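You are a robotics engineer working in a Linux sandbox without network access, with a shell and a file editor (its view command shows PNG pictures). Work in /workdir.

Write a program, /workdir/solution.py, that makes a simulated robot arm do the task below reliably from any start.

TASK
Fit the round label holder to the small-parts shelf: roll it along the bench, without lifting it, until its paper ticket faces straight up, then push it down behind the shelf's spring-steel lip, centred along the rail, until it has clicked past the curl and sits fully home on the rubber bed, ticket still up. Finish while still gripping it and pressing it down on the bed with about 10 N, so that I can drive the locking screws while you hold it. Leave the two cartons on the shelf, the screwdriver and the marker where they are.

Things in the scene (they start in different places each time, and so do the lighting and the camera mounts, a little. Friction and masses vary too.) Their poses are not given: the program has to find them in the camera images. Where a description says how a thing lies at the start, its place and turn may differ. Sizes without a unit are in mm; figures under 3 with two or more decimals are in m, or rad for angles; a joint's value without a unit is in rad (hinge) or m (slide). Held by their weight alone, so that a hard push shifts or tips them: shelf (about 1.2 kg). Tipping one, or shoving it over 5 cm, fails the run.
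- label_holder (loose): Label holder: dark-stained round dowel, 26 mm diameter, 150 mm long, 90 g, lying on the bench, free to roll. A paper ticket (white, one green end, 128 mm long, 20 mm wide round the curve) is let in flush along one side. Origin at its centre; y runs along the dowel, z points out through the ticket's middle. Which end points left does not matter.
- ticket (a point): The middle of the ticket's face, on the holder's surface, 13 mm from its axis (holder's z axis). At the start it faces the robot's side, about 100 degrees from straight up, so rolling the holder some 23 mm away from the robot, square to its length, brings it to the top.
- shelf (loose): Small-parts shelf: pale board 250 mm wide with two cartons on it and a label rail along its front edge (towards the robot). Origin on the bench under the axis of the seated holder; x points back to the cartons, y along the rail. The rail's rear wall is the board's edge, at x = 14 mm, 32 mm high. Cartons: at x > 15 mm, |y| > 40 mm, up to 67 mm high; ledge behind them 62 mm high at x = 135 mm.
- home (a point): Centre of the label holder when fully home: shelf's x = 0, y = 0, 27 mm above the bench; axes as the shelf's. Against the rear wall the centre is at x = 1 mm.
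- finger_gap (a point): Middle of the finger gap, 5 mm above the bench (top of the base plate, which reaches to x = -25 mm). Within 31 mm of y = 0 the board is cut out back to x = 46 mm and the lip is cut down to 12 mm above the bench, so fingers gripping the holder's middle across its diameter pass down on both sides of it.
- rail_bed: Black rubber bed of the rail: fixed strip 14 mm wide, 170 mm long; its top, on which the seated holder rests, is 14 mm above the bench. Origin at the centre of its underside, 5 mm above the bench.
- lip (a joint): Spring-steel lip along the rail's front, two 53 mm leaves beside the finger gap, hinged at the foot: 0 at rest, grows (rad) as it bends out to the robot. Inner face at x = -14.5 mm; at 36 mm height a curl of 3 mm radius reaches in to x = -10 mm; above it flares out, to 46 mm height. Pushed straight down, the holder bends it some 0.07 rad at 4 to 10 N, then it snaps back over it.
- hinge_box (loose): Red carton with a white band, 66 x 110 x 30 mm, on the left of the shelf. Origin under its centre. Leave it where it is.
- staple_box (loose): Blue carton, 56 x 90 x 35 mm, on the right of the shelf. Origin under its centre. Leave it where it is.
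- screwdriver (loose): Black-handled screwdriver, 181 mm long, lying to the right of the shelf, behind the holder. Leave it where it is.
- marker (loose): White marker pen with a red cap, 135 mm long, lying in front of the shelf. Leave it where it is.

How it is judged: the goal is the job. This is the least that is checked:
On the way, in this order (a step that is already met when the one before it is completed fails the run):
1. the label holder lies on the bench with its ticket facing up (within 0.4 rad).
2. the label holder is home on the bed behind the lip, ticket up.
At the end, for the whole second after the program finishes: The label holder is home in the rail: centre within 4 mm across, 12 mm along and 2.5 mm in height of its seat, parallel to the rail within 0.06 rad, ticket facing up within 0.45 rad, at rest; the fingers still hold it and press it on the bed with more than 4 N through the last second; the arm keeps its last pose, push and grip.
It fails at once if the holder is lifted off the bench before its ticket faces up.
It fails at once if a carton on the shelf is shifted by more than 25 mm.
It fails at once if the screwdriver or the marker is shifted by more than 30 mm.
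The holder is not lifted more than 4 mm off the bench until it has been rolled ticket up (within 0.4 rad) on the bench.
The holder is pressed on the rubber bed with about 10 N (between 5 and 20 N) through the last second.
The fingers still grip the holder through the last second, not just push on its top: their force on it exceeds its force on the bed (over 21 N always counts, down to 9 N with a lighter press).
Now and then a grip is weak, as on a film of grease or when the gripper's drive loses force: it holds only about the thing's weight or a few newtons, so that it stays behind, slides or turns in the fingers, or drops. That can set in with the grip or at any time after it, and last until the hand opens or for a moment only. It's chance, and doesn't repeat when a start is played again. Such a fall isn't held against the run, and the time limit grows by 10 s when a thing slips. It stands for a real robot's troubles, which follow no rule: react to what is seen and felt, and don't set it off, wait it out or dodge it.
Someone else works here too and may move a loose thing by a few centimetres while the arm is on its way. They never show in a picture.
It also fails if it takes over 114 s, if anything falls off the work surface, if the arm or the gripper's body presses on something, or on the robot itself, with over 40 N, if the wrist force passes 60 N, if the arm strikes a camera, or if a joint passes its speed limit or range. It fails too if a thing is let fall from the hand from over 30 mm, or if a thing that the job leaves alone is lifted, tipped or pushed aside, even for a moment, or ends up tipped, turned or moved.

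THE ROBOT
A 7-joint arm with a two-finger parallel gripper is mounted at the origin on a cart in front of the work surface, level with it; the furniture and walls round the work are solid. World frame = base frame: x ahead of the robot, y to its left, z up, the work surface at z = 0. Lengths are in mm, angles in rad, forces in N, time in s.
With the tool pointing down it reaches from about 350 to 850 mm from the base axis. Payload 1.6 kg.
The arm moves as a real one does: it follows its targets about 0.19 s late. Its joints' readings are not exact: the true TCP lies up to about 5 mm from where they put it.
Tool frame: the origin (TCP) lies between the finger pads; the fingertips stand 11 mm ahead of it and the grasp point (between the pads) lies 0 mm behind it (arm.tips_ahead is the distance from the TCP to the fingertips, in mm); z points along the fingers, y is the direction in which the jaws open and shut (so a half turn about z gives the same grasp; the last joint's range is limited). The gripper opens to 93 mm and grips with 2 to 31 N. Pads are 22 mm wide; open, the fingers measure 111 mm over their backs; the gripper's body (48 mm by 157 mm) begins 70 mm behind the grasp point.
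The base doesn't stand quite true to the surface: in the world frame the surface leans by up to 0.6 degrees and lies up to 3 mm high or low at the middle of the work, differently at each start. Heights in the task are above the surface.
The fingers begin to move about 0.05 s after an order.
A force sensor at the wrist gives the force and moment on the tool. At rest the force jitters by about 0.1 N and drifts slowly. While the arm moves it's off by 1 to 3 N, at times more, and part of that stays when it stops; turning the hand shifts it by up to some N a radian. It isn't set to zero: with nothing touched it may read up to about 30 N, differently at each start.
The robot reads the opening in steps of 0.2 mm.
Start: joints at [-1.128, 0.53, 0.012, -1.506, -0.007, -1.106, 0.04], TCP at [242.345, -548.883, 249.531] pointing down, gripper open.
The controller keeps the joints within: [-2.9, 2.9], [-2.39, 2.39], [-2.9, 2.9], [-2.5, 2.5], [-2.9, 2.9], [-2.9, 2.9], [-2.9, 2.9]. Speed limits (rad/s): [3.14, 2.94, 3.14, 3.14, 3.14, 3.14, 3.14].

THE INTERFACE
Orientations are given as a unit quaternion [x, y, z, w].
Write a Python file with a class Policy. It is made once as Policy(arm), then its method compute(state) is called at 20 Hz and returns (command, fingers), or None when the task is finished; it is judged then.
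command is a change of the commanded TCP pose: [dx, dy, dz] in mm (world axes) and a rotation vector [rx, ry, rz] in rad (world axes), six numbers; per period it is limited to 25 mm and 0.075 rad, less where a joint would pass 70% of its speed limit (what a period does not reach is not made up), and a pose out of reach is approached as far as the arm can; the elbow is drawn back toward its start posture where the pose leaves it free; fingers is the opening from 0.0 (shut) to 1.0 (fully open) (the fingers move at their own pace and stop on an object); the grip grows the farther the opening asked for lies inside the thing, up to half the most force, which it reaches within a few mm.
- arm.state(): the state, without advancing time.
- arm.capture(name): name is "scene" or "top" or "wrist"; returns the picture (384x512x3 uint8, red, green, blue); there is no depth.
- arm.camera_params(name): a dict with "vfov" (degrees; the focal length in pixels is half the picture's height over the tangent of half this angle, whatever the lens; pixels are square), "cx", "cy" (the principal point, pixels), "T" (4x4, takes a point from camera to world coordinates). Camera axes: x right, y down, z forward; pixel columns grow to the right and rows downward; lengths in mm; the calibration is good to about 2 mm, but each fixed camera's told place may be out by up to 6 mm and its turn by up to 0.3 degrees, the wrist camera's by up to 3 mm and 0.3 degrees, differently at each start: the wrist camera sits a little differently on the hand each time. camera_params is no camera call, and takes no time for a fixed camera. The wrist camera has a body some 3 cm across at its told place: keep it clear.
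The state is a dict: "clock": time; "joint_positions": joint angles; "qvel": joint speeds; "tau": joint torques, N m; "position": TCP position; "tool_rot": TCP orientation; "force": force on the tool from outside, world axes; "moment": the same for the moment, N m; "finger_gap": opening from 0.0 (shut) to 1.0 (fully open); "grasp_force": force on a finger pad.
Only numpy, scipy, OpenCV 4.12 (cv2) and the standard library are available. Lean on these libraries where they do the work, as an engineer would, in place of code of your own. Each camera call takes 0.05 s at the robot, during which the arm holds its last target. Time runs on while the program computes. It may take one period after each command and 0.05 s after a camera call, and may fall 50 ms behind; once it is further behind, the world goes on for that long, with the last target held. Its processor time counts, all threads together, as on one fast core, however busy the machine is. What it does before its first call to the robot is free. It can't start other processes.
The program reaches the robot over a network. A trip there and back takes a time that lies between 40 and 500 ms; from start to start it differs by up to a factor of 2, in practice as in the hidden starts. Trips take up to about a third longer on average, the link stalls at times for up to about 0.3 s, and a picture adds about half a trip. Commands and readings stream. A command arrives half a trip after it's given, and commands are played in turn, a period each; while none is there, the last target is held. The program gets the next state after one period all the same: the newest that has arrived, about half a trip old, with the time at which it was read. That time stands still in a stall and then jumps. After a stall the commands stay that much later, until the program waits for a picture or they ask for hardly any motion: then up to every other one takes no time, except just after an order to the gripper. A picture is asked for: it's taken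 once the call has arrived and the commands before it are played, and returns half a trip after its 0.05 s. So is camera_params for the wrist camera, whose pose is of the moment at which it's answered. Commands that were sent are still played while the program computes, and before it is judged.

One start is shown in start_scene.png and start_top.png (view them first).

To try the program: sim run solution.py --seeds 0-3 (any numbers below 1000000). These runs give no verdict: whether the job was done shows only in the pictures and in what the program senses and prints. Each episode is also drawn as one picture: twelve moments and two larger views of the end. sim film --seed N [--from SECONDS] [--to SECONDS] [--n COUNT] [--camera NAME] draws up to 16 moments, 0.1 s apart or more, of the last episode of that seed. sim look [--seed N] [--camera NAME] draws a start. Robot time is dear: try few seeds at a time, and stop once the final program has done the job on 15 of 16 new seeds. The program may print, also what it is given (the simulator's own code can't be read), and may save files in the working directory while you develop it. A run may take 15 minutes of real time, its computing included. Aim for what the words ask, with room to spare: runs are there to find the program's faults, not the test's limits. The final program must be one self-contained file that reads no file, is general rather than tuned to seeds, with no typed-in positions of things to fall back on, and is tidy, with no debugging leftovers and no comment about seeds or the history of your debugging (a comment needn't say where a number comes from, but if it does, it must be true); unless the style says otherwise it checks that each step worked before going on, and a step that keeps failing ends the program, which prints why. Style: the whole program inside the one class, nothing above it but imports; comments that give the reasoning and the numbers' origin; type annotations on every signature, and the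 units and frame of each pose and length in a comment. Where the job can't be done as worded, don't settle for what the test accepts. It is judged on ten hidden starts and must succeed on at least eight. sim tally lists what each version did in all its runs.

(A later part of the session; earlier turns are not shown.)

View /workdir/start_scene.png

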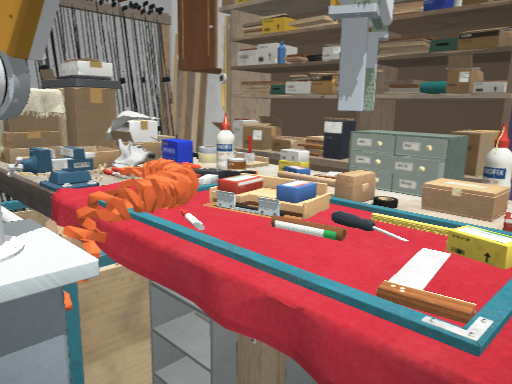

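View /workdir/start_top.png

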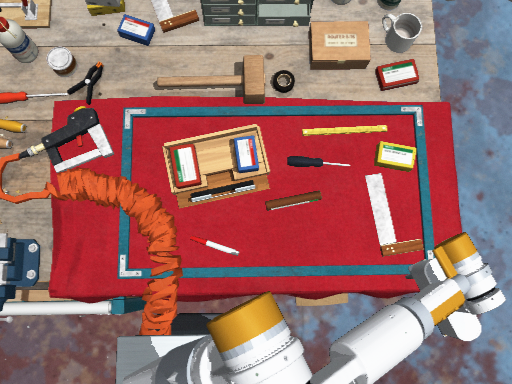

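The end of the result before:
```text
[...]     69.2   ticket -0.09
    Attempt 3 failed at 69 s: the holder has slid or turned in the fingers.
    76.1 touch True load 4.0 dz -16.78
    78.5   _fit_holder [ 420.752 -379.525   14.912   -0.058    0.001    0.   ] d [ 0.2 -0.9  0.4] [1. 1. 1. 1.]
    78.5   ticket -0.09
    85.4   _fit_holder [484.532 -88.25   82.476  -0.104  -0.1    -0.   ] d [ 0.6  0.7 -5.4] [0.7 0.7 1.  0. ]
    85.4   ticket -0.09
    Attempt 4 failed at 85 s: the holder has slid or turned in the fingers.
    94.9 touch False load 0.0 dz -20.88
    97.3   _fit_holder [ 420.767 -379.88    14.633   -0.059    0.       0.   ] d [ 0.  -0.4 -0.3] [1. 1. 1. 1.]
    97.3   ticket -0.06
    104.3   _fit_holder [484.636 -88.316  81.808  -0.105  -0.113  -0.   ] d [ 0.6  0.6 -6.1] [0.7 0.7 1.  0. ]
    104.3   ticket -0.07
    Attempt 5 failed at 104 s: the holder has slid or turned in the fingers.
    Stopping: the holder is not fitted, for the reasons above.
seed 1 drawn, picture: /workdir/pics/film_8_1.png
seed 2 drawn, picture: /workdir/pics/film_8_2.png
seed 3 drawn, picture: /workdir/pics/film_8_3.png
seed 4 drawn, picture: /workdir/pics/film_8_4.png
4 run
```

```bash
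cd /workdir; python3 - <<'E'
import pickle,cv2,numpy as np
def g(f,t): return [p for p in pickle.load(open(f'd/r{f}.pkl','rb'))[1] if abs(float(p[0])-t)<.3][0][1]
I=[g(878031848,35.4),g(878031897,31.5),g(878032455,32.8),g(878031878,44.7)]
cv2.imwrite('m.png',np.hstack([cv2.resize(i[20:350,150:310,::-1],None,fx=3,fy=3,interpolation=cv2.INTER_CUBIC) for i in I]))
np.set_printoptions(linewidth=250)
for i in I[:2]:
    h=cv2.cvtColor(i,cv2.COLOR_RGB2HSV)
    print(i[38:60,200].T,h[38:60,200].T,sep='\n')
    print(i[200,226:292].T)
E
```

View /workdir/m.png

```text
[[165 163 163 162 164 162 163 163 163 162 164 165 167 167 168 169 168 172 171 172 174 171]
 [ 36  36  35  34  37  35  35  37  34  33  35  35  37  36  37  38  36  39  39  38  40  38]
 [ 45  45  43  44  46  44  43  44  43  43  44  44  45  45  45  46  45  49  47  47  49  47]]
[[178 178 178 178 178 178 178 178 178 178 178 178 178 178 178 178 178 178 178 178 178 178]
 [199 199 200 201 197 200 200 197 202 203 201 201 198 200 199 198 200 197 197 199 196 198]
 [165 163 163 162 164 162 163 163 163 162 164 165 167 167 168 169 168 172 171 172 174 171]]
[[173 173 170 170 170 169 170 171 154  93  44  34  36  36  39  48  79 106 112 108 105  95  96  95  94  90  82  78  80  78  78  81  79  79  79  79  81  79  80  88  92  94  95  92  98 102 107 115 116 114 115 105  68  35  31  39  82 139 160 164 165
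  166 164 167 168 167]
 [ 44  41  40  38  40  40  40  41  37  31  24  22  22  23  25  37  75 110 118 118 115 109 112 110 109 107 103 102 105 105 104 106 104 105 105 104 106 104 103 107 109 109 111 108 111 115 116 121 120 118 118 107  64  26  18  25  37  36  35  38  37
   37  36  38  39  38]
 [ 50  50  49  47  49  48  50  49  43  29  19  15  15  15  16  30  70 106 113 111 108  99 100  99  97  93  87  83  85  83  83  86  85  85  86  85  88  85  86  92  96  97  98  98 102 106 111 117 117 115 116 106  60  21  12  20  34  40  44  45  46
   46  44  47  47  47]]
[[175 172 174 170 170 176 180 183 183 181 174 168 156 150 167 184 192 200 203 207 210 213]
 [ 40  38  41  42  53  69  76  78  77  73  65  64  68  80  98 113 118 125 128 130 132 135]
 [ 50  48  51  49  51  58  59  61  60  59  55  53  51  55  63  71  74  80  80  81  86  85]]
[[178 178 178 178   1   3   4   4   4   3   3   3   5   8  10  11  11  11  12  12  11  12]
 [197 199 195 192 179 171 171 170 171 172 174 175 172 161 159 157 157 153 155 155 151 153]
 [175 172 174 170 170 176 180 183 183 181 174 168 156 150 167 184 192 200 203 207 210 213]]
[[179 179 177 178 178 179 180 177 164 106  76  83  92  98 104 134 209 246 251 251 251 251 251 251 251 251 251 251 251 251 251 251 251 251 251 251 251 251 251 251 251 251 251 251 251 251 251 250 250 249 242 176  91  67  66 104 168 184 186 186 187
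  186 185 186 184 185]
 [ 52  52  51  53  53  54  55  51  51  44  48  54  57  64  67 103 196 246 251 251 251 251 251 251 251 251 251 251 251 251 251 251 251 251 251 251 251 251 251 251 251 251 251 251 251 251 251 250 250 248 241 168  75  48  47  54  58  54  57  56  57
   57  54  55  52  53]
 [ 59  59  58  59  60  61  60  56  54  39  35  39  40  47  48  90 192 246 251 252 252 252 252 252 252 252 252 252 252 252 252 252 252 252 252 252 252 252 252 252 252 252 252 252 252 252 251 251 250 248 240 164  66  38  37  48  60  60  62  61  62
   62  61  62  60  60]]
```

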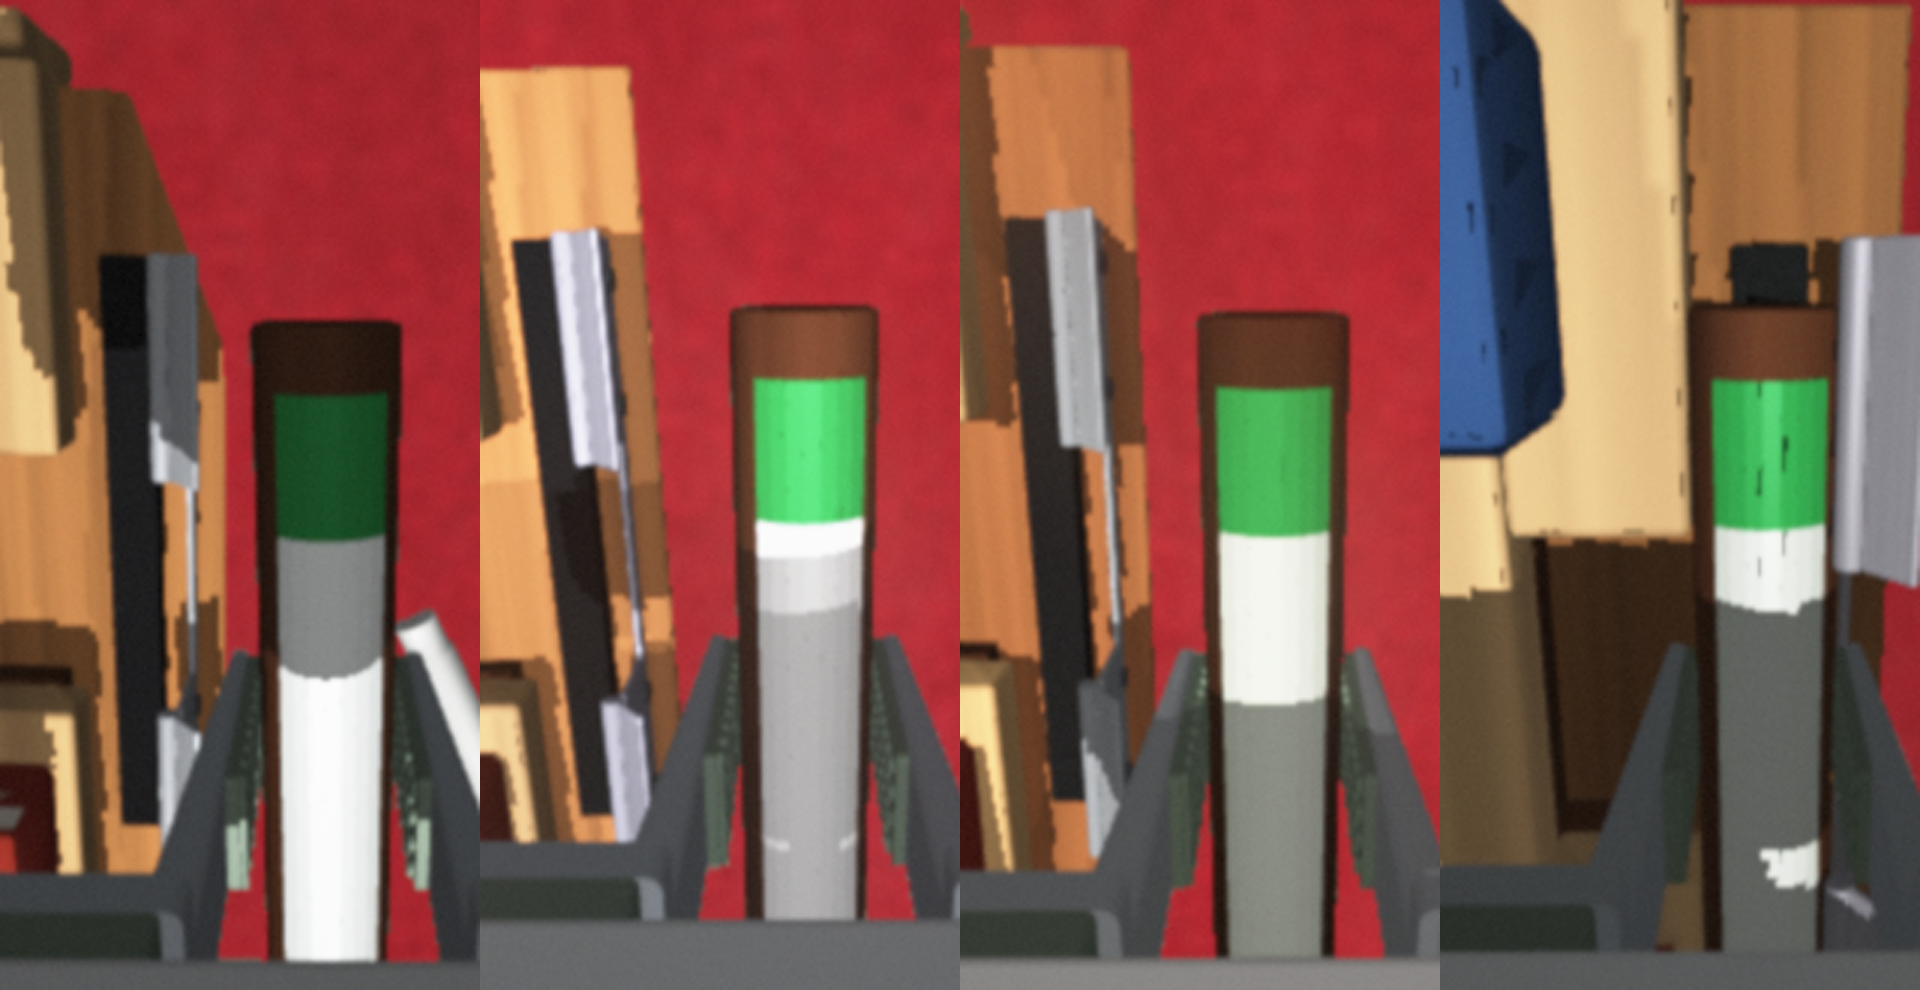

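```bash
cd /workdir; python3 - <<'E'
import pickle,cv2,numpy as np
P=pickle.load(open('d/r878031848.pkl','rb'))[1]
cv2.imwrite('m.png',np.hstack([cv2.resize(P[0][1][100:250,170:370,::-1],(1024,768),interpolation=cv2.INTER_CUBIC),cv2.resize(P[4][1][...,::-1],None,fx=2,fy=2)]))
E
```

View /workdir/m.png

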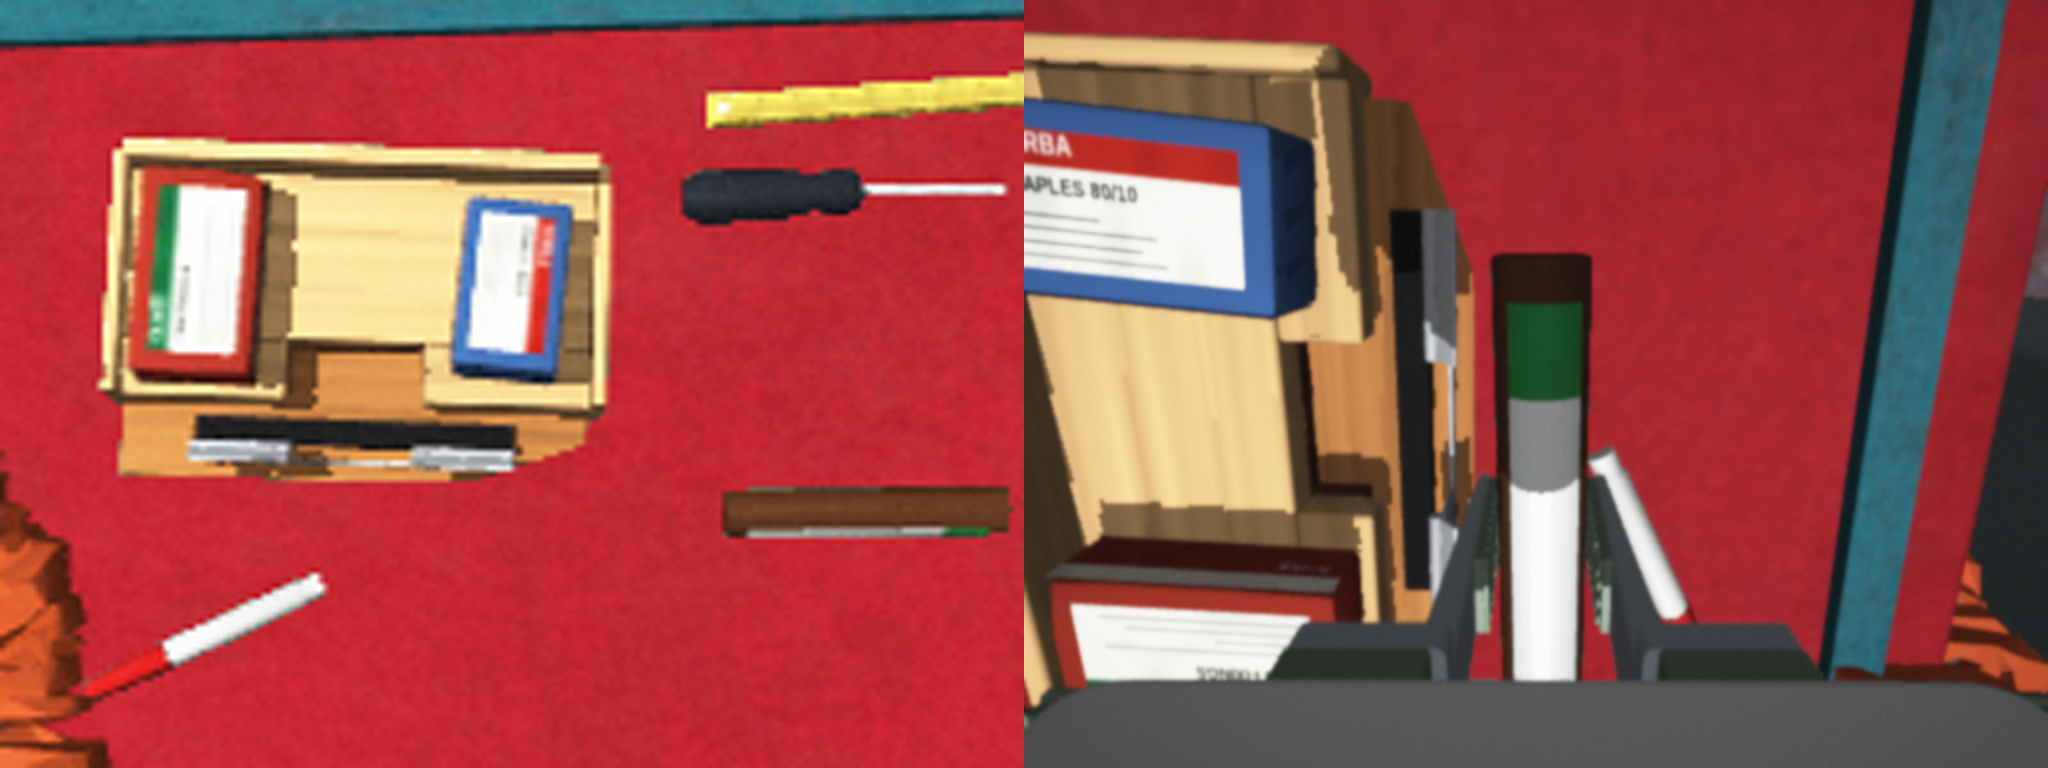

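```bash
cd /workdir; python3 - <<'E'
from ed import edit
edit([
(("    SHELF_PLAN =","    def __init__"),'''    SHELF_PLAN = ((BLACK, 0.3, -4, 6, -66, 66),
                  (BLACK, 0.1, -4, 6, 68, 84), (BLACK, 0.1, -4, 6, -84, -68),
                  (WOOD, 0.07, -6, 10, 88, 110), (WOOD, 0.07, -6, 10, -110, -88),
                  (WOOD, 0.12, 8, 14, -84, 84), (WOOD, 0.12, 16, 100, -28, 28),
                  (CLOTH, 0.12, -38, -28, -125, 125))

'''),
(("        # Sampled in OpenCV's HSV","        focal ="),'''        # Sampled in OpenCV's HSV: cloth (178, 207), holder and plate (12, 165), board
        # (17, 108); the bed's value is 20 to 65, the shaded ticket's 80 and up.
        hue, sat, val = cv2.split(cv2.cvtColor(picture, cv2.COLOR_RGB2HSV))
        red, green, blue = cv2.split(np.float32(picture))
        chroma = val * (sat / np.float32(255))
        black = (val < 90) & ((sat < 75) | (chroma < 10))
        cloth = ((hue > 168) | (hue < 3)) & (sat > 130) & ~black
        wood = (hue > 4) & (hue < 27) & (sat > 60) & ~black
        paper = ((sat < 55) | ((hue > 45) & (hue < 85))) & (val > 50)
        masks = np.float32([cloth, wood, paper, black, wood | paper, ~paper, sat < 115, sat >= 115])
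        # For each class that can lie outside an edge, the measure that sets it off. The
        # cloth's is zero on both wood and paper, so the ticket's edge can't pass for it.
        contrast = {self.CLOTH: np.maximum(red - 1.7 * green, 0), self.WOOD: red - blue,
                    self.NOT_PAPER: green, self.VIVID: chroma}
'''),
("    @staticmethod\n    def _view(picture","    def _view(self, picture"),
("rgb=np.float32(picture), masks","contrast=contrast, masks"),
("DOWEL, DARK,","DOWEL, NOT_PAPER,"),("self.DARK","self.NOT_PAPER"),
("self._sample(view.rgb, lines)","self._sample(view.contrast[outside], lines)"),
("np.linalg.norm(slope, axis=2)[","np.abs(slope)["),
(("    def _fit_shelf(","    def _fit_holder("),'''    def _fit_shelf(self, view: SimpleNamespace, guess: np.ndarray) -> np.ndarray | None:
        """The shelf's place, near the place `guess`, from a view of the whole bed; or None."""
        # The bed's ends and rear edge, mm in the shelf frame. The lip hides its front edge,
        # and folds of the cloth may hide the base plate's.
        edges = [([-3, 85 * side, 14], [5, 85 * side, 14], [0, side, 0], self.BLACK, self.WOOD)
                 for side in (-1, 1)]
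        edges.append(([7, -80, 14], [7, 80, 14], [1, 0, 0], self.BLACK, self.WOOD))
        place, shares = self._fit(view, edges, guess, [9, 9, 5, 0.1, 1e-4, 1e-4], 8)
        return place if shares.min() > 0.5 else None

    def _check_shelf(self, view: SimpleNamespace) -> bool:
        """From over the rail, refine the shelf's place; False if it is no longer there."""
        # The bed's right end (mm, shelf frame) shows past the holder, straight below the camera.
        edges = [([7 * side, -83, 14], [7 * side, -79, 14], [side, 0, 0], self.BLACK, self.WOOD)
                 for side in (-1, 1)]
        edges.append(([-5, -85, 14], [5, -85, 14], [0, -1, 0], self.BLACK, self.WOOD))
        place, shares = self._fit(view, edges, self.shelf, [3, 3, 1e-2, 1e-4, 1e-4, 1e-4], 5)
        found = shares[:2].max() > 0.5 and shares[2] > 0.5
        if found:
            self.shelf = place
        return found

'''),
("self._fit_shelf(view, seen, 5.0)","self._fit_shelf(view, seen)"),
(("            # From here only the base plate","                self.tare = self._force()\n                return"),"            if self._check_shelf((yield from self._look())):\n"),
(("        arc, end = self.TICKET_ARC","        for rest in"),'''        arc, end = self.TICKET_ARC, self.TICKET_END
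        proud = np.array([1.03, 1, 1.03])  # in the pictures it is 3 % wider than if flush
        edges = []
        for side in (-1, 1):
            edges += [(proud * self._skin(side * arc, 4 - end), proud * self._skin(side * arc, end - 4),
                       [side * np.cos(arc), 0, -np.sin(arc)], self.PAPER, self.NOT_PAPER),
                      (proud * self._skin(-0.25, side * end), proud * self._skin(0.25, side * end),
                       [0, side, 0], self.PAPER, self.NOT_PAPER)]
'''),
])
E
sed -i 's/_B._view(im/_B._view(s,im/' wrap.txt
cat > t4.py <<'E'
from off import *
import glob,sys
class Q(Policy):
    def _fit(s,*a):
        r=super()._fit(*a); s.sh=r[1].round(1); s.last=r[0]; return r
for f in sys.argv[1:] or sorted(glob.glob('d/r*.pkl')):
    print(f); pics=pickle.load(open(f,'rb'))[1]; shelf=None
    for p in pics:
        s=Q(A(p)); v=s._wrist_view(); T=s._tool()
        if p[2]['vfov']<50:
            s.state=p[3]; list(s._survey()); h=s.dbg; s._search_shelf(v,s.shelf[:3]+[0,0,13],50); print(' top',s.shelf,s.dbg,s.holder,h); continue
        s.shelf=p[4] if shelf is None else shelf
        rel=np.linalg.solve(s._level(s.shelf),T)[:3,3]
        if np.hypot(*rel[:2])<15:
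            o=s.shelf; ok=s._check_shelf(v); print(' ',p[0],'check',ok,(s.shelf-o)[:2],s.sh,'tcp',rel); shelf=s.shelf
            if rel[2]<45 or s.state['finger_gap']>.35:
                r=s._find_in_rail(v); print('      rail',r is not None,np.linalg.solve(s._level(s.shelf),s._pose(s.last))[:3,3],s.last[5].round(2),s.sh)
        elif s.state['finger_gap']<.35:
            g=s._place(T@np.linalg.inv(s._hand(s._pose([0,0,3])))); r=s._fit_holder(v,g,[3,3,4,.02,.1]); print(' ',p[0],'hold',None if r is None else r-g,s.sh)
            g=s._search_shelf(v,s.shelf[:3]+[0,0,13],90); shelf=s._fit_shelf(v,g); print('      shelf %.2f'%s.dbg,shelf,s.sh)
        else:
            g=s._search(v,s.HOLDER_PLAN,p[5][:3],90,0,np.pi/2); print(' ',p[0],'bench %.2f'%s.dbg,None if g is None else s._fit_holder(v,g,[9,9,3,.2,.002]),s.sh)
E
python3 t4.py; python3 lg.py d/r878031878.pkl 36.2 44 5
```

```text
d/r876881068.pkl
 top [ 547.257 -105.903    0.      -0.1      0.       0.   ] 0.9764257073402405 [ 511.257 -342.903   13.       0.169    0.         nan] 0.9888149499893188
  6.4 bench 0.99 [ 502.645 -343.569   12.772    0.189    0.      -1.612] [1. 1. 1. 1.]
  13.8 bench 0.96 [ 514.169 -340.4      8.657    0.198    0.      -0.782] [0.9 1.  1.  1. ]
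  22.1 bench 0.97 [ 527.689 -343.985    8.693    0.188    0.001   -0.07 ] [1. 1. 1. 1.]
  30.6 hold [ 0.074  0.223 -0.289  0.002  0.011 -0.077] [0.7 0.7 1.  0. ]
      shelf 0.88 [ 542.962 -106.335   -1.716   -0.102   -0.       0.   ] [1. 1. 1.]
  33.5 check True [0.33  0.392] [1. 1. 1.] tcp [ 0.996  0.171 68.604]
  43.0 check True [-0.294 -0.645] [1. 1. 1.] tcp [ 0.488  0.161 28.45 ]
      rail True [ 0.3    0.525 24.106] -0.03 [0.9 1.  0.9 0. ]
  45.7 check True [-0.008 -0.018] [1. 1. 1.] tcp [ 0.689  0.838 28.535]
      rail True [ 0.3    0.559 24.185] -0.03 [0.9 1.  0.9 0. ]
  48.2 check True [-0.002  0.01 ] [1. 1. 1.] tcp [ 0.695  0.862 28.502]
      rail True [ 0.3    0.522 24.208] -0.03 [0.9 1.  0.9 0. ]
d/r878031848.pkl
 top [ 515.678 -135.917    0.      -0.04     0.       0.   ] 0.9511275887489319 [ 467.678 -405.917   13.      -0.011    0.         nan] 0.9996492862701416
  6.2 bench 1.00 [ 474.395 -417.065    7.509   -0.027    0.      -1.637] [1. 1. 1. 1.]
  16.1 bench 0.96 [ 487.239 -416.452    8.259   -0.021    0.      -0.797] [0.8 1.  1.  1. ]
  26.7 bench 0.98 [ 498.896 -417.072    8.446   -0.027    0.001   -0.092] [1. 1. 1. 1.]
  35.4 hold [ 0.114 -0.039 -0.197  0.005  0.005 -0.074] [0.6 0.6 1.  0. ]
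      shelf 0.88 [ 511.296 -138.325   -1.903   -0.076   -0.      -0.   ] [1. 1. 1.]
  48.0 bench 0.98 [ 499.16  -416.576    7.947   -0.028    0.001   -0.052] [1. 1. 1. 1.]
  56.0 hold [ 0.056 -0.661 -0.05   0.002  0.01  -0.072] [0.7 0.7 1.  0. ]
      shelf 0.90 [ 511.3   -138.207   -2.026   -0.076    0.      -0.   ] [1. 1. 1.]
  68.6 bench 0.98 [ 499.59  -416.878    8.299   -0.03     0.001   -0.072] [1. 1. 1. 1.]
  76.6 hold [ 0.11  -0.124 -0.583  0.001  0.018 -0.072] [0.7 0.7 1.  0. ]
      shelf 0.90 [ 511.307 -138.165   -2.113   -0.076   -0.      -0.   ] [1. 1. 1.]
  89.3 bench 0.98 [ 500.006 -416.54     7.905   -0.031    0.001   -0.072] [1. 1. 1. 1.]
  97.3 hold [ 0.062 -0.591 -0.137  0.004  0.005 -0.072] [0.7 0.7 1.  0. ]
      shelf 0.90 [ 511.31  -138.214   -2.063   -0.076    0.      -0.   ] [1. 1. 1.]
  109.9 bench 0.98 [ 500.468 -416.784    8.143   -0.034    0.001   -0.06 ] [1. 1. 1. 1.]
d/r878031878.pkl
 top [ 529.828 -148.353    0.       0.14     0.       0.   ] 0.9661678075790405 [ 478.828 -319.353   13.       0.529    0.         nan] 0.985621452331543
  6.3 bench 0.99 [ 465.525 -296.31     9.089    0.523   -0.001   -1.647] [1. 1. 1. 1.]
  8.6 bench 0.98 [ 466.079 -296.655    7.66     0.525    0.      -1.617] [1. 1. 1. 1.]
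  17.5 bench 0.96 [ 474.675 -290.869    7.869    0.532   -0.      -0.842] [0.8 1.  1.  1. ]
  27.4 bench 0.97 [ 484.924 -284.762    7.337    0.525    0.001   -0.054] [1. 1. 1. 1.]
  33.6 hold [ 0.081 -0.084  0.084  0.004 -0.014 -0.06 ] [0.7 0.6 1.  0. ]
      shelf 0.89 [ 528.779 -143.85    -2.925    0.121   -0.       0.   ] [1. 1. 1.]
  36.2 check True [0.564 0.372] [1. 1. 1.] tcp [ 1.26   0.519 67.126]
  44.7 check True [-1.193 -0.608] [1. 1. 1.] tcp [-1.072  0.283 27.495]
      rail True [ 0.3   -0.109 25.306] -0.08 [0.9 1.  0.9 0. ]
  47.0 check True [-0.024 -0.017] [1. 1. 1.] tcp [ 0.174  0.751 27.526]
      rail True [ 0.3   -0.095 25.338] -0.08 [0.9 1.  0.9 0. ]
  49.8 check True [0.189 0.378] [1. 1. 1.] tcp [ 0.677  0.517 81.647]
      rail True [ 0.309 -0.519 27.901] -0.09 [0.8 1.  1.  1. ]
  55.4 check True [ 0.338 -0.051] [1. 1. 1.] tcp [ 0.687 -0.164 31.675]
      rail True [ 0.3    0.155 25.353] 0.08 [0.9 1.  0.9 0. ]
  57.8 check True [0.003 0.022] [1. 1. 1.] tcp [ 0.338 -0.083 31.65 ]
      rail True [ 0.3    0.11  25.328] 0.07 [0.9 1.  0.9 0. ]
d/r878031897.pkl
 top [541.324 -95.135   0.     -0.1     0.      0.   ] 0.9426383972167969 [ 394.324 -374.135   13.      -0.071    0.         nan] 0.9885457754135132
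  5.5 bench 0.99 [ 398.544 -376.676   12.07    -0.055    0.      -1.637] [1. 1. 1. 1.]
  14.5 bench 0.95 [ 408.612 -377.166   14.775   -0.056    0.      -0.812] [0.8 1.  1.  1. ]
  24.2 bench 0.95 [ 420.14  -378.034   14.939   -0.056    0.      -0.082] [1. 1. 1. 1.]
  31.5 hold [ 0.118  0.018 -0.014  0.004  0.006 -0.092] [0.6 0.6 1.  0. ]
      shelf 0.80 [547.511 -99.302  -0.13   -0.076  -0.     -0.   ] [0.8 0.8 1. ]
  43.4 bench 0.96 [ 420.443 -378.009   14.799   -0.055    0.      -0.087] [1. 1. 1. 1.]
  50.2 hold [ 0.077  0.028 -0.324  0.003  0.007 -0.091] [0.6 0.6 1.  0. ]
      shelf 0.80 [547.636 -99.002  -0.116  -0.075  -0.      0.   ] [0.8 0.8 1. ]
  62.1 bench 0.96 [ 420.443 -378.379   14.653   -0.055    0.      -0.072] [1. 1. 1. 1.]
  69.2 hold [ 0.091 -0.261 -4.866  0.003 -0.003 -0.073] [0.8 0.7 1.  0. ]
      shelf 0.80 [547.67  -98.892  -0.129  -0.075   0.     -0.   ] [0.8 0.8 1. ]
  78.5 bench 0.97 [ 420.642 -379.311   15.087   -0.055    0.      -0.083] [1. 1. 1. 1.]
  85.4 hold [ 0.09   0.049 -0.396  0.003  0.005 -0.073] [0.6 0.6 1.  0. ]
      shelf 0.80 [547.699 -99.     -0.332  -0.075  -0.      0.   ] [0.8 0.8 1. ]
  97.3 bench 0.96 [ 420.634 -379.66    14.814   -0.056    0.      -0.072] [1. 1. 1. 1.]
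  104.3 hold [ 0.094 -0.049 -0.686  0.003  0.001 -0.064] [0.6 0.6 1.  0. ]
      shelf 0.80 [547.687 -99.     -0.347  -0.076  -0.      0.   ] [0.8 0.8 1. ]
d/r878032455.pkl
 top [ 542.309 -128.995    0.      -0.04     0.       0.   ] 0.9451384544372559 [ 440.309 -272.995   13.      -0.371    0.         nan] 0.9812076091766357
  5.6 bench 0.99 [ 441.573 -278.8     11.112   -0.359    0.      -1.642] [1. 1. 1. 1.]
  15.1 bench 0.95 [ 451.153 -282.117   11.413   -0.357   -0.      -0.907] [0.8 1.  1.  1. ]
  25.5 bench 0.97 [ 463.881 -288.845   10.128   -0.357    0.001   -0.012] [1. 1. 1. 1.]
  32.8 hold [ 0.167 -0.003 -0.274  0.    -0.012 -0.007] [0.8 0.7 1.  0. ]
      shelf 0.85 [ 549.522 -131.129  -13.98    -0.05    -0.       0.   ] [0.8 1.  1. ]
  35.6 check False [0. 0.] [0. 0. 0.] tcp [-2.212 -8.304 79.938]
  44.6 check False [0. 0.] [0. 0. 0.] tcp [-3.473 -8.252 39.922]
      rail False [  2.789  -2.567 111.175] -0.98 [0.3 0.2 0.2 0. ]
  47.1 check False [0. 0.] [0. 0. 0.] tcp [-3.46  -8.242 39.948]
      rail False [  2.79   -1.264 106.859] -0.94 [0.4 0.2 0.2 0. ]
36.23 [ 529.95 -143.18   63.88] [ 0.01 -0.04  0.32] [0. 0. 0.] 0.00 25.6 15.5
36.43 [ 529.4  -143.17   55.06] [ 0.55 -0.03  9.1 ] [-0.09  0.08  0.05] 0.00 25.6 15.5
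36.72 [ 528.97 -143.16   48.2 ] [ 1.18 -0.08 15.67] [-0.01  0.09  0.3 ] 0.00 25.6 15.5
36.96 [ 528.97 -143.16   46.7 ] [ 0.7  -0.03 10.28] [ 0.3  -0.04  0.28] 0.00 25.6 15.5
37.22 [ 528.97 -143.16   45.2 ] [-0.27  0.03  3.66] [0.15 0.11 0.08] 0.00 25.6 15.5
37.44 [ 528.97 -143.16   43.7 ] [ 0.12 -0.05  3.84] [ 0.18 -0.13  0.38] 0.00 25.6 15.5
37.68 [ 528.97 -143.16   42.2 ] [ 0.02 -0.02  3.63] [0.29 0.02 0.11] 0.00 25.6 15.5
37.96 [ 528.97 -143.16   40.7 ] [-0.01 -0.01  3.41] [ 0.15 -0.03 -0.11] 0.00 25.6 15.5
38.23 [ 528.97 -143.16   39.2 ] [ 0.12 -0.02  3.34] [ 0.36 -0.1   0.59] 0.00 25.6 15.5
38.46 [ 528.97 -143.16   37.7 ] [ 0.61 -0.02  3.64] [1.45 0.35 1.43] 0.00 25.6 15.5
38.71 [ 528.97 -143.16   36.2 ] [ 1.15 -0.01  3.8 ] [3.48 0.35 2.51] 0.00 25.6 15.5
38.98 [ 528.97 -143.16   34.7 ] [ 0.89 -0.03  3.58] [4.35 0.51 2.92] 0.00 25.6 15.5
39.22 [ 528.97 -143.16   33.2 ] [0.59 0.02 3.48] [5.48 0.72 2.39] 0.00 25.6 15.5
39.46 [ 528.97 -143.16   31.7 ] [0.6  0.06 3.48] [5.26 0.61 1.79] 0.00 25.6 15.5
39.71 [ 528.97 -143.16   30.2 ] [-0.28  0.03  3.26] [3.79 0.38 1.87] 0.00 25.6 15.5
39.94 [ 528.97 -143.16   28.7 ] [-0.58 -0.01  3.38] [2.78 0.4  1.85] 0.00 25.6 15.5
40.18 [ 528.97 -143.16   28.1 ] [-0.76 -0.05  2.45] [1.68 0.15 1.32] 0.00 25.6 15.5
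40.43 [ 528.97 -143.16   28.1 ] [-0.86 -0.08  0.94] [0.55 0.05 1.01] 0.00 25.6 15.5
40.72 [ 528.97 -143.16   28.1 ] [-0.8  -0.04 -0.18] [-0.49 -0.16  0.91] 0.00 25.6 15.5
40.93 [ 528.97 -143.16   27.8 ] [-0.79 -0.04  0.02] [-1.62 -0.24  1.28] 0.00 25.6 15.5
41.22 [ 528.97 -143.16   27.3 ] [-0.78 -0.04  0.4 ] [-2.65 -0.24  1.36] 0.00 25.6 15.5
41.46 [ 528.97 -143.16   26.8 ] [-0.76 -0.04  0.78] [-3.72 -0.47  1.87] 0.00 25.6 15.5
41.72 [ 528.97 -143.16   26.3 ] [-0.75 -0.04  1.14] [-5.13 -0.43  2.09] 0.00 25.6 15.5
41.95 [ 528.97 -143.16   25.8 ] [-0.74 -0.05  1.42] [-5.46 -0.3   2.25] 0.00 25.6 15.5
42.21 [ 528.97 -143.16   25.3 ] [-0.74 -0.07  1.29] [-5.35 -0.6   1.65] 0.00 25.6 15.5
42.47 [ 528.97 -143.16   24.8 ] [-0.74 -0.09  1.25] [-5.18 -0.66  1.4 ] 0.00 25.6 15.5
42.72 [ 528.97 -143.16   24.3 ] [-0.74 -0.11  1.27] [-5.29 -0.54  1.51] 0.00 25.6 15.5
42.97 [ 528.97 -143.16   23.8 ] [-0.74 -0.1   1.32] [-5.2  -0.58  1.63] 0.00 25.6 15.5
43.20 [ 528.97 -143.16   23.3 ] [-0.73 -0.13  1.41] [-5.08 -0.58  2.2 ] 0.00 25.6 15.5
43.47 [ 528.97 -143.16   24.  ] [-0.73 -0.15  0.62] [-6.41  0.24  7.53] 0.00 25.6 15.5
43.71 [ 528.97 -143.16   24.  ] [-0.72 -0.17  0.59] [-7.33  0.7  11.12] 0.00 25.6 15.5
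43.97 [ 528.97 -143.16   24.  ] [-0.72 -0.17  0.58] [-7.65  1.01 12.49] 0.00 25.6 15.5
```

```bash
cd /workdir; cat > t5.py <<'E'
from off import *
for f,t,sh in [(878032455,32.8,[545.6,-139.3,-2,-.044]),(878031897,31.5,[547.6,-99,0,-.076]),(878031848,35.4,[511.3,-138.3,-2,-.076]),(878031878,33.6,[528.8,-143.8,-3,.121]),(876881068,30.6,[543,-106.3,-1.7,-.102])]:
    p=[p for p in pickle.load(open(f'd/r{f}.pkl','rb'))[1] if abs(float(p[0])-t)<.3][0]
    s=Policy(A(p));v=s._wrist_view()
    for x in (2,10):
        print(f,x,*s._sample(p[1],s._project(v,s._pose(sh),np.array([[[x,y,14] for y in(-89,-82,-75,-60,-20,0,20,60,81,90)]])))[0])
E
python3 t5.py
```

```text
878032455 2 [199 124  75] [64 49 42] [60 49 41] [53 43 39] [44 39 36] [39 37 35] [39 37 36] [36 35 35] [35 34 33] [195 121  72]
878032455 10 [109  67  42] [105  65  41] [103  65  41] [111  69  44] [201 125  75] [198 123  72] [198 123  72] [100  61  38] [100  60  37] [91 55 33]
878031897 2 [238 174 108] [43 41 42] [45 42 42] [48 44 45] [43 37 37] [40 32 29] [47 41 38] [44 41 40] [43 40 39] [201 135  84]
878031897 10 [236 173 109] [221 155  94] [199 134  82] [235 169 106] [237 171 108] [234 166 104] [233 165 104] [185 123  76] [199 134  82] [183 122  76]
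878031848 2 [77 50 31] [12 12 12] [14 14 16] [28 28 29] [31 31 31] [29 28 30] [30 30 31] [30 30 31] [28 27 29] [206 140  82]
878031848 10 [84 54 31] [84 55 32] [84 54 32] [176 118  69] [177 118  69] [182 122  71] [185 123  73] [186 125  72] [202 137  81] [206 140  82]
878031878 2 [202 139  83] [43 46 45] [39 42 41] [38 40 40] [18 19 19] [17 18 19] [19 19 19] [14 15 15] [18 18 18] [182 123  74]
878031878 10 [206 143  86] [206 143  86] [206 141  85] [203 140  86] [76 52 33] [72 48 30] [71 49 30] [67 45 28] [151 102  61] [167 112  67]
876881068 2 [201 138  86] [42 46 45] [47 49 49] [23 24 25] [22 21 23] [47 49 49] [45 47 47] [46 49 48] [47 48 49] [188 129  80]
876881068 10 [223 156  98] [218 152  96] [222 155  99] [104  69  46] [105  70  44] [224 156 100] [223 155  99] [223 155  98] [223 155  97] [220 152  97]
```

```bash
cd /workdir; python3 - <<'E'
from ed import edit
edit([
("(val < 90) & ((sat < 75) | (chroma < 10))","(val < 100) & ((sat < 110) | (chroma < 10))"),
("the bed's value is 20 to 65, the shaded ticket's 80 and up.","the bed's sheen reaches saturation 90 and value 65; the ticket's\n        # value falls to 80 in the shade."),
])
E
cat > t6.py <<'E'
from off import *
for f,t in [(878032455,25.5),(878031897,24.2),(878031848,26.7),(878031878,27.4),(876881068,22.1)]:
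    p=[p for p in pickle.load(open(f'd/r{f}.pkl','rb'))[1] if abs(float(p[0])-t)<.3][0]
    s=Policy(A(p));v=s._wrist_view()
    h=s._fit_holder(v,s._search(v,s.HOLDER_PLAN,p[5][:3],90,0,np.pi/2),[9,9,3,.2,.002])
    s.shelf=s._place(s._level(h)@s._pose([-.3,0,-27]))
    print(s._find_in_rail(v)-h)
E
python3 t6.py; python3 t4.py | grep -v -e hold -e bench
```

```text
[-0.314 -0.841  3.62  -0.    -0.    -0.011]
[-0.042 -0.87   2.878 -0.001 -0.    -0.011]
[-0.027 -0.987  3.446  0.001 -0.001  0.021]
[ 0.613 -1.057  3.235  0.001 -0.    -0.016]
[ 0.09  -0.435  2.737 -0.001 -0.    -0.007]
d/r876881068.pkl
 top [ 547.257 -105.903    0.      -0.1      0.       0.   ] 0.982702374458313 [ 511.257 -342.903   13.       0.169    0.         nan] 0.9888149499893188
      shelf 0.88 [ 542.961 -106.345   -1.694   -0.102   -0.       0.   ] [1. 1. 1.]
  33.5 check True [0.331 0.403] [1. 1. 1.] tcp [ 0.996  0.181 68.583]
  43.0 check True [-0.29  -0.645] [1. 1. 1.] tcp [ 0.488  0.16  28.429]
      rail True [ 0.3    0.517 24.11 ] -0.03 [0.9 1.  0.9 0. ]
  45.7 check True [-0.008 -0.018] [1. 1. 1.] tcp [ 0.686  0.836 28.514]
      rail True [ 0.3    0.549 24.259] -0.03 [0.9 1.  0.9 0. ]
  48.2 check True [0.002 0.005] [1. 1. 1.] tcp [ 0.692  0.86  28.481]
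      rail True [ 0.3    0.522 24.21 ] -0.03 [0.9 1.  0.9 0. ]
d/r878031848.pkl
 top [ 515.678 -135.917    0.      -0.04     0.       0.   ] 0.9493132829666138 [ 467.678 -405.917   13.      -0.011    0.         nan] 0.999525785446167
      shelf 0.89 [ 511.292 -138.299   -1.883   -0.076   -0.      -0.   ] [1. 1. 1.]
      shelf 0.91 [ 511.302 -138.2     -2.025   -0.076    0.      -0.   ] [1. 1. 1.]
      shelf 0.91 [ 511.308 -138.173   -2.132   -0.076   -0.      -0.   ] [1. 1. 1.]
      shelf 0.91 [ 511.314 -138.226   -2.067   -0.076    0.      -0.   ] [1. 1. 1.]
d/r878031878.pkl
 top [ 529.828 -148.353    0.       0.14     0.       0.   ] 0.9779053330421448 [ 478.828 -319.353   13.       0.529    0.         nan] 0.985068678855896
      shelf 0.88 [ 528.723 -143.857   -2.711    0.121   -0.       0.   ] [1. 1. 1.]
  36.2 check True [0.624 0.404] [1. 1. 1.] tcp [ 1.316  0.52  66.913]
  44.7 check True [-1.172 -0.623] [1. 1. 1.] tcp [-1.078  0.259 27.282]
      rail True [ 0.3   -0.123 25.142] -0.08 [0.9 1.  0.9 0. ]
  47.0 check True [-0.035 -0.019] [1. 1. 1.] tcp [ 0.149  0.744 27.312]
      rail True [ 0.3   -0.096 25.138] -0.08 [0.9 1.  0.9 0. ]
  49.8 check True [0.182 0.377] [1. 1. 1.] tcp [ 0.664  0.51  81.434]
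      rail True [ 0.309 -0.534 27.696] -0.09 [0.8 1.  1.  1. ]
  55.4 check True [ 0.336 -0.041] [1. 1. 1.] tcp [ 0.682 -0.17  31.462]
      rail True [ 0.3    0.143 25.148] 0.08 [0.9 1.  0.9 0. ]
  57.8 check True [0.017 0.012] [1. 1. 1.] tcp [ 0.334 -0.099 31.437]
      rail True [ 0.3    0.103 25.163] 0.07 [0.9 1.  0.9 0. ]
d/r878031897.pkl
 top [541.324 -95.135   0.     -0.1     0.      0.   ] 0.9463472366333008 [ 394.324 -374.135   13.      -0.071    0.         nan] 0.9880393743515015
      shelf 0.84 [547.51  -99.302  -0.13   -0.076  -0.     -0.   ] [0.8 0.8 1. ]
      shelf 0.84 [547.631 -99.002  -0.124  -0.076  -0.      0.   ] [0.8 0.8 1. ]
      shelf 0.84 [547.67  -98.891  -0.119  -0.075   0.     -0.   ] [0.8 0.8 1. ]
      shelf 0.84 [547.693 -98.998  -0.317  -0.075  -0.      0.   ] [0.8 0.8 1. ]
      shelf 0.84 [547.678 -98.997  -0.321  -0.076  -0.      0.   ] [0.8 0.8 1. ]
d/r878032455.pkl
 top [ 542.309 -128.995    0.      -0.04     0.       0.   ] 0.9506480693817139 [ 440.309 -272.995   13.      -0.371    0.         nan] 0.9812076091766357
      shelf 0.91 [ 545.657 -138.876   -2.888   -0.049   -0.       0.   ] [1. 1. 1.]
  35.6 check True [0.045 0.138] [1. 1. 1.] tcp [ 1.263 -0.375 68.845]
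  44.6 check True [-0.607 -0.41 ] [1. 1. 1.] tcp [-0.037 -0.462 28.829]
      rail True [ 0.3   -0.497 26.628] 0.03 [0.9 1.  0.9 0. ]
  47.1 check True [0.022 0.009] [1. 1. 1.] tcp [ 0.563 -0.013 28.856]
      rail True [ 0.3   -0.538 26.881] 0.03 [0.9 1.  0.9 0. ]
```

```bash
cd /workdir; python3 - <<'E'
from ed import edit
edit([
("pads end 4 mm short","pads end 2 mm short"),("tips_ahead - 4","tips_ahead - 2"),
("[1.03, 1, 1.03])  # in the pictures it is 3 %","[1.02, 1, 1.02])  # in the pictures it is 2 %"),
("""            angle, y = facing + side * grazing, side * self.HALF_LENGTH
            sides.append((self._skin(angle, -70), self._skin(angle, 70),""","""            angle, y = facing + side * grazing, side * self.HALF_LENGTH * shrink
            sides.append((shrink * self._skin(angle, -70), shrink * self._skin(angle, 70),"""),
("        sides, ends = [], []\n","        shrink = 0.987  # the outline looks this much smaller, going by heights found by touch\n        sides, ends = [], []\n"),
(("        for _ in range(4):\n            yield from self._move(self._over_rail(self.STAND_OFF_X","            moved = np.linalg.norm(seen[:2] - self.shelf"),'''        for _ in range(4):
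            yield from self._move(self._over_rail(self.STAND_OFF_X, self.CARRY_Z), 220)
            view = yield from self._look()
            seen = self._search_shelf(view, self.shelf[:3] + [0, 0, self.RADIUS], 110)
            seen = None if seen is None else self._fit_shelf(view, seen)
            if seen is None:
                # If it was moved towards the robot, the holder hides it: draw back 25 mm.
                self.shelf[:3] -= 25 * self._level(self.shelf)[:3, 0]
                continue
'''),
("""            if moved:
                continue
""","""            if moved:
                continue
            self._measure_hold(view)
"""),
("the shelf is not where it was a moment before","the wrist camera cannot place the shelf"),
("""        # 5 mm down is near the pads' end; 0.07 rad dips an end by 5 of the 7 mm over the lip.
        if expected[2] - seen[2] > 5 or abs(seen[4]) > 0.07""","""        # 4 mm down is half way off the pads. The rail levels a tilt of up to 0.15 rad,
        # which dips an end by half its clearance over the curl.
        if expected[2] - seen[2] > 4 or abs(seen[4]) > 0.15"""),
(("        # Its axis meets the curl","    def _press("),'''        # Its axis meets the curl at about 45 mm (shelf frame), so be slow below 50. It
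        # goes round the curl, near the wall: pushing the lip aside would drag the shelf.
        heights, xs = (self.HOME_Z, 32, 36, 39), (self.SEAT_X, 0.7, 1.4, 2.2)  # mm, shelf frame
        start = min(self._height(self.target), 50)
        yield from self._move(self._over_rail(np.interp(start, heights, xs), start), 50)
        self.in_rail = True
        for z in np.arange(start, self.HOME_Z + 3, -6 * self.PERIOD):  # 6 mm/s
            yield self._command(self._over_rail(np.interp(z, heights, xs), z))
            # The lip takes 10 N at most. More is a jam or, further down, already the bed.
            if self._load() > 14 and self._height(self._tool()) < 36:
                break
            if self._load() > 20:
                self.in_rail = False
                raise self.StepFailed("the holder jams on top of the rail")
        else:
            yield from self._wait(0.4)
            yield from self._settle()
        # Feel down to 4 mm below home; sliding fingers would meet the cut lip at 7.
        if not (yield from self._touch(self._height(self.target) - self.HOME_Z + 4, self.PRESS)):
            raise self.StepFailed("the fingers slide on the holder instead of seating it")

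'''),
("""            seen = self._find_in_rail(self._wrist_view())
            # 5.8 mm is half way from home to lying on the curl.
            if seen is None or seen[2] - self.shelf[2] > self.HOME_Z + 5.8 or abs(seen[5]) > 0.3:
                raise self.StepFailed("the holder is not seen home with its ticket up")
""","""            seen = self._find_in_rail(self._wrist_view())
            if seen is None:
                raise self.StepFailed("the holder is not seen in the rail")
            # Home within half the height of the curl's perch, half the 12 mm allowed along.
            _, y, z = np.linalg.solve(self._level(self.shelf), self._pose(seen))[:3, 3]  # mm, shelf frame
            if z > self.HOME_Z + 5.8 or abs(y) > 6 or abs(seen[5]) > 0.3:
                raise self.StepFailed("the holder is not home, centred and ticket up")
"""),
("""            sunk = self._height(self._tool()) < self.HOME_Z - 5
""","""            sunk = self._height(self._tool()) < self.HOME_Z - 5  # mm: the tips may bear the push
"""),
("""        arc, end = self.TICKET_ARC, self.TICKET_END
""","""        self._check_shelf(view)
        arc, end = self.TICKET_ARC, self.TICKET_END
"""),
("""feeling the last 10 mm as it may have slid down.""","""feeling the last 8 mm as it may have slid down that far."""),
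("self.GRIP_RISE + 10]","self.GRIP_RISE + 8]"),("self._touch(10.0, 1.0)","self._touch(9.0, 1.0)"),
])
E
rm d/r*.pkl; sim run dbg.py --seeds 2,4,5
```

```text
seed 2: ran (67.43 s, 1.48 s of it while the program computed)
  peaks (forces smoothed over 0.04 s; joint_speed as a share of its limit): {'wrist_N': 16.09, 'joint_speed': 0.31}; upsets: ['label_holder was moved 19 mm at 3.6 s']
  printed:
    d/r882560894.pkl
    6.1   _calibrate [-3.048  0.004 -0.598 -0.     0.     0.   ] d [-3.   0.  -0.6] [1. 1. 1. 1.]
    6.1   _fit_holder [ 477.065 -416.92     9.231   -0.027    0.      -0.   ] d [ 0.4 -2.  -3.8] [1. 1. 1. 1.]
    6.1   ticket -1.64
    11.5 touch True load 2.4 dz -1.56
    16.7   _fit_holder [ 488.054 -416.327    8.803   -0.022    0.      -0.   ] d [ 0.4 -2.1 -0.4] [0.9 1.  1.  1. ]
    16.7   ticket -0.81
    21.1 touch True load 2.0 dz -1.10
    27.6   _fit_holder [ 498.466 -418.149    9.127   -0.025    0.001   -0.   ] d [-0.1 -4.6  0.3] [1. 1. 1. 1.]
    27.6   ticket -0.12
    34.3 touch True load 2.3 dz -1.27
    39.9   _fit_holder [ 499.864 -417.561    8.771   -0.024    0.001    0.   ] d [-0.2 -5.4 -0.4] [1. 1. 1. 1.]
    39.9   ticket 0.01
    47.9   _fit_shelf [ 511.41  -138.121   -3.693   -0.076   -0.       0.   ] d [ 1.7  0.8 -3.7] [1. 1. 1.]
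    47.9   _fit_holder [ 458.014 -133.82    86.333   -0.039    0.019    0.   ] d [ 0.1 -0.7 -1.6] [0.7 0.7 1.  0. ]
    47.9   ticket -0.01
    50.9   _check_shelf [ 511.756 -137.954   -3.693   -0.076    0.       0.   ] d [ 0.3  0.2 -0. ] [1. 1. 1.]
    58.0 touch True load 5.9 dz 0.11
    58.8 press [-1.532  2.538 16.783] at [ 0.113  0.021 27.014] grip 15.5
    59.7   _check_shelf [ 511.879 -138.087   -3.693   -0.076    0.       0.   ] d [ 0.1 -0.1 -0. ] [1. 1. 1.]
    59.7   ticket -0.04
    59.7   _find_in_rail [ 512.211 -137.673   24.559   -0.075    0.      -0.028] d [0.  0.4 1.3] [0.7 1.  0.9 0. ]
    61.5 press [-0.242  1.565  9.541] at [-0.038  0.143 27.084] grip 15.5
    62.4   _check_shelf [ 511.857 -138.065   -3.693   -0.076    0.      -0.   ] d [-0.  0. -0.] [1. 1. 1.]
    62.4   ticket -0.04
    62.4   _find_in_rail [ 512.185 -137.712   24.778   -0.075    0.      -0.029] d [0.  0.4 1.5] [0.7 1.  0.9 0. ]
    64.0 press [-0.059  1.47   8.991] at [-0.006  0.13  27.089] grip 15.5
    64.8   _check_shelf [ 511.874 -138.087   -3.693   -0.076    0.      -0.   ] d [ 0. -0. -0.] [1. 1. 1.]
    64.8   ticket -0.04
    64.8   _find_in_rail [ 512.205 -137.679   24.54    -0.075    0.      -0.029] d [0.  0.4 1.2] [0.7 1.  0.9 0. ]
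    Holder home, ticket -0.03 rad from up, held down with 9.1 N.
seed 4: ran (49.77 s, 1.43 s of it while the program computed)
  peaks (forces smoothed over 0.04 s; joint_speed as a share of its limit): {'wrist_N': 13.5, 'joint_speed': 0.3}
  printed:
    d/r882560908.pkl
    5.4   _calibrate [-0.274 -0.428  1.212 -0.     0.     0.   ] d [-0.3 -0.4  1.2] [1. 1. 1. 1.]
    5.4   _fit_holder [ 398.443 -377.048   15.557   -0.054    0.       0.   ] d [-1.9  0.1  2.6] [1. 1. 1. 1.]
    5.4   ticket -1.63
    10.4 touch True load 1.9 dz -1.40
    15.0   _fit_holder [ 409.511 -377.11    15.754   -0.054    0.      -0.   ] d [0.5 0.5 0.2] [0.8 1.  1.  1. ]
    15.0   ticket -0.83
    19.3 touch True load 2.2 dz -1.66
    25.3   _fit_holder [ 419.961 -378.975   15.361   -0.057    0.      -0.   ] d [-0.3 -1.3 -0.4] [1. 1. 1. 1.]
    25.3   ticket -0.11
    32.5   search [ 547.324 -101.135   13.      -0.1      0.       0.   ] 0.8254362940788269
    32.5   _fit_shelf [547.473 -99.321  -1.933  -0.076  -0.     -0.   ] d [ 0.1  1.8 -1.9] [0.8 0.8 1. ]
    32.5   _fit_holder [483.691 -89.585  86.054  -0.099  -0.025   0.   ] d [ 0.2 -0.3 -1.8] [0.7 0.7 1.  0. ]
    32.5   ticket -0.10
    35.0   _check_shelf [547.279 -99.293  -1.933  -0.076   0.     -0.   ] d [-0.2  0.  -0. ] [1. 1. 1.]
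    41.4 touch True load 6.2 dz 1.07
    42.2 press [-3.24   1.37  12.887] at [-0.254 -0.036 28.006] grip 15.5
    42.8   _check_shelf [546.847 -99.543  -1.933  -0.076   0.     -0.   ] d [-0.4 -0.2 -0. ] [1. 1. 1.]
    42.8   ticket -0.10
    42.8   _find_in_rail [547.195 -98.909  27.196  -0.074   0.     -0.135] d [0.  0.7 2.1] [0.5 1.  0.8 0. ]
    44.6 press [-1.261  0.855  8.216] at [ 0.137  0.242 28.046] grip 15.5
    45.1   _check_shelf [546.835 -99.531  -1.933  -0.076   0.     -0.   ] d [-0.  0. -0.] [1. 1. 1.]
    45.1   ticket -0.10
    45.1   _find_in_rail [547.182 -98.91   27.307  -0.074  -0.     -0.137] d [0.  0.6 2.2] [0.5 1.  0.8 0. ]
    46.8 press [-1.332  0.847  9.377] at [ 0.149  0.231 28.038] grip 15.5
    47.3   _check_shelf [546.855 -99.533  -1.933  -0.076   0.     -0.   ] d [ 0. -0. -0.] [1. 1. 1.]
    47.3   ticket -0.10
    47.3   _find_in_rail [547.202 -98.919  27.351  -0.074   0.     -0.139] d [0.  0.6 2.3] [0.5 1.  0.8 0. ]
    Holder home, ticket -0.14 rad from up, held down with 9.5 N.
seed 5: ran (52.78 s, 1.47 s of it while the program computed)
  peaks (forces smoothed over 0.04 s; joint_speed as a share of its limit): {'wrist_N': 16.84, 'joint_speed': 0.29}
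  printed:
    d/r882560894.pkl
    6.1   _calibrate [ 1.142  0.323  0.012 -0.     0.    -0.   ] d [1.1 0.3 0. ] [0.4 1.  1.  1. ]
    6.1   _fit_holder [ 392.096 -378.696    8.813    0.326    0.       0.   ] d [-1.1  1.  -4.2] [1. 1. 1. 1.]
    6.1   ticket -1.61
    10.9 touch True load 2.3 dz -0.90
    15.8   _calibrate [ 1.517  0.264  0.772 -0.     0.     0.   ] d [1.5 0.3 0.8] [0.6 1.  0.6 1. ]
    15.8   _fit_holder [ 400.99  -374.303   10.409    0.334    0.       0.   ] d [-1.   1.   1.6] [0.8 1.  1.  1. ]
    15.8   ticket -0.84
    20.8 touch True load 2.2 dz -2.58
    27.0   _fit_holder [ 411.333 -371.748    9.111    0.329    0.001   -0.   ] d [ 0.  -1.  -1.3] [1. 1. 1. 1.]
    27.0   ticket -0.04
    34.6   search [ 549.159 -106.661   13.       0.02     0.       0.   ] 0.859732985496521
    34.6   _fit_shelf [ 551.371 -103.294   -3.031   -0.001   -0.       0.   ] d [ 2.2  3.4 -3. ] [1. 1. 1.]
    34.6   _fit_holder [ 491.172 -105.21    87.108    0.021    0.01    -0.   ] d [ 0.  -0.4 -0.8] [0.7 0.7 1.  0. ]
    34.6   ticket -0.09
    37.2   _check_shelf [ 551.881 -102.955   -3.031   -0.001    0.       0.   ] d [ 0.5  0.3 -0. ] [1. 1. 1.]
    44.0 touch True load 3.7 dz 0.47
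    44.8 press [-3.942  1.886 13.112] at [ 0.029 -0.032 27.369] grip 15.5
    45.4   _check_shelf [ 551.891 -103.159   -3.032   -0.001    0.      -0.   ] d [ 0.  -0.2 -0. ] [1. 1. 1.]
    45.4   ticket -0.10
    45.4   _find_in_rail [ 552.191 -102.899   25.658   -0.002   -0.      -0.117] d [0.  0.3 1.7] [0.5 1.  0.8 0. ]
    47.3 press [-1.878  1.18   8.92 ] at [-0.003  0.183 27.424] grip 15.5
    47.9   _check_shelf [ 551.886 -103.138   -3.032   -0.001    0.      -0.   ] d [-0.  0. -0.] [1. 1. 1.]
    47.9   ticket -0.10
    47.9   _find_in_rail [ 552.186 -102.899   25.685   -0.002   -0.      -0.121] d [0.  0.2 1.7] [0.5 1.  0.8 0. ]
    49.6 press [-1.75   1.182  9.411] at [-0.009  0.163 27.411] grip 15.5
    50.2   _check_shelf [ 551.871 -103.138   -3.032   -0.001    0.      -0.   ] d [-0.  0. -0.] [1. 1. 1.]
    50.2   ticket -0.11
    50.2   _find_in_rail [ 552.171 -102.899   25.691   -0.002   -0.      -0.12 ] d [0.  0.2 1.7] [0.5 1.  0.8 0. ]
    Holder home, ticket -0.12 rad from up, held down with 9.4 N.
seed 2 drawn, picture: /workdir/pics/film_11_2.png
seed 4 drawn, picture: /workdir/pics/film_11_4.png
seed 5 drawn, picture: /workdir/pics/film_11_5.png
3 run
```

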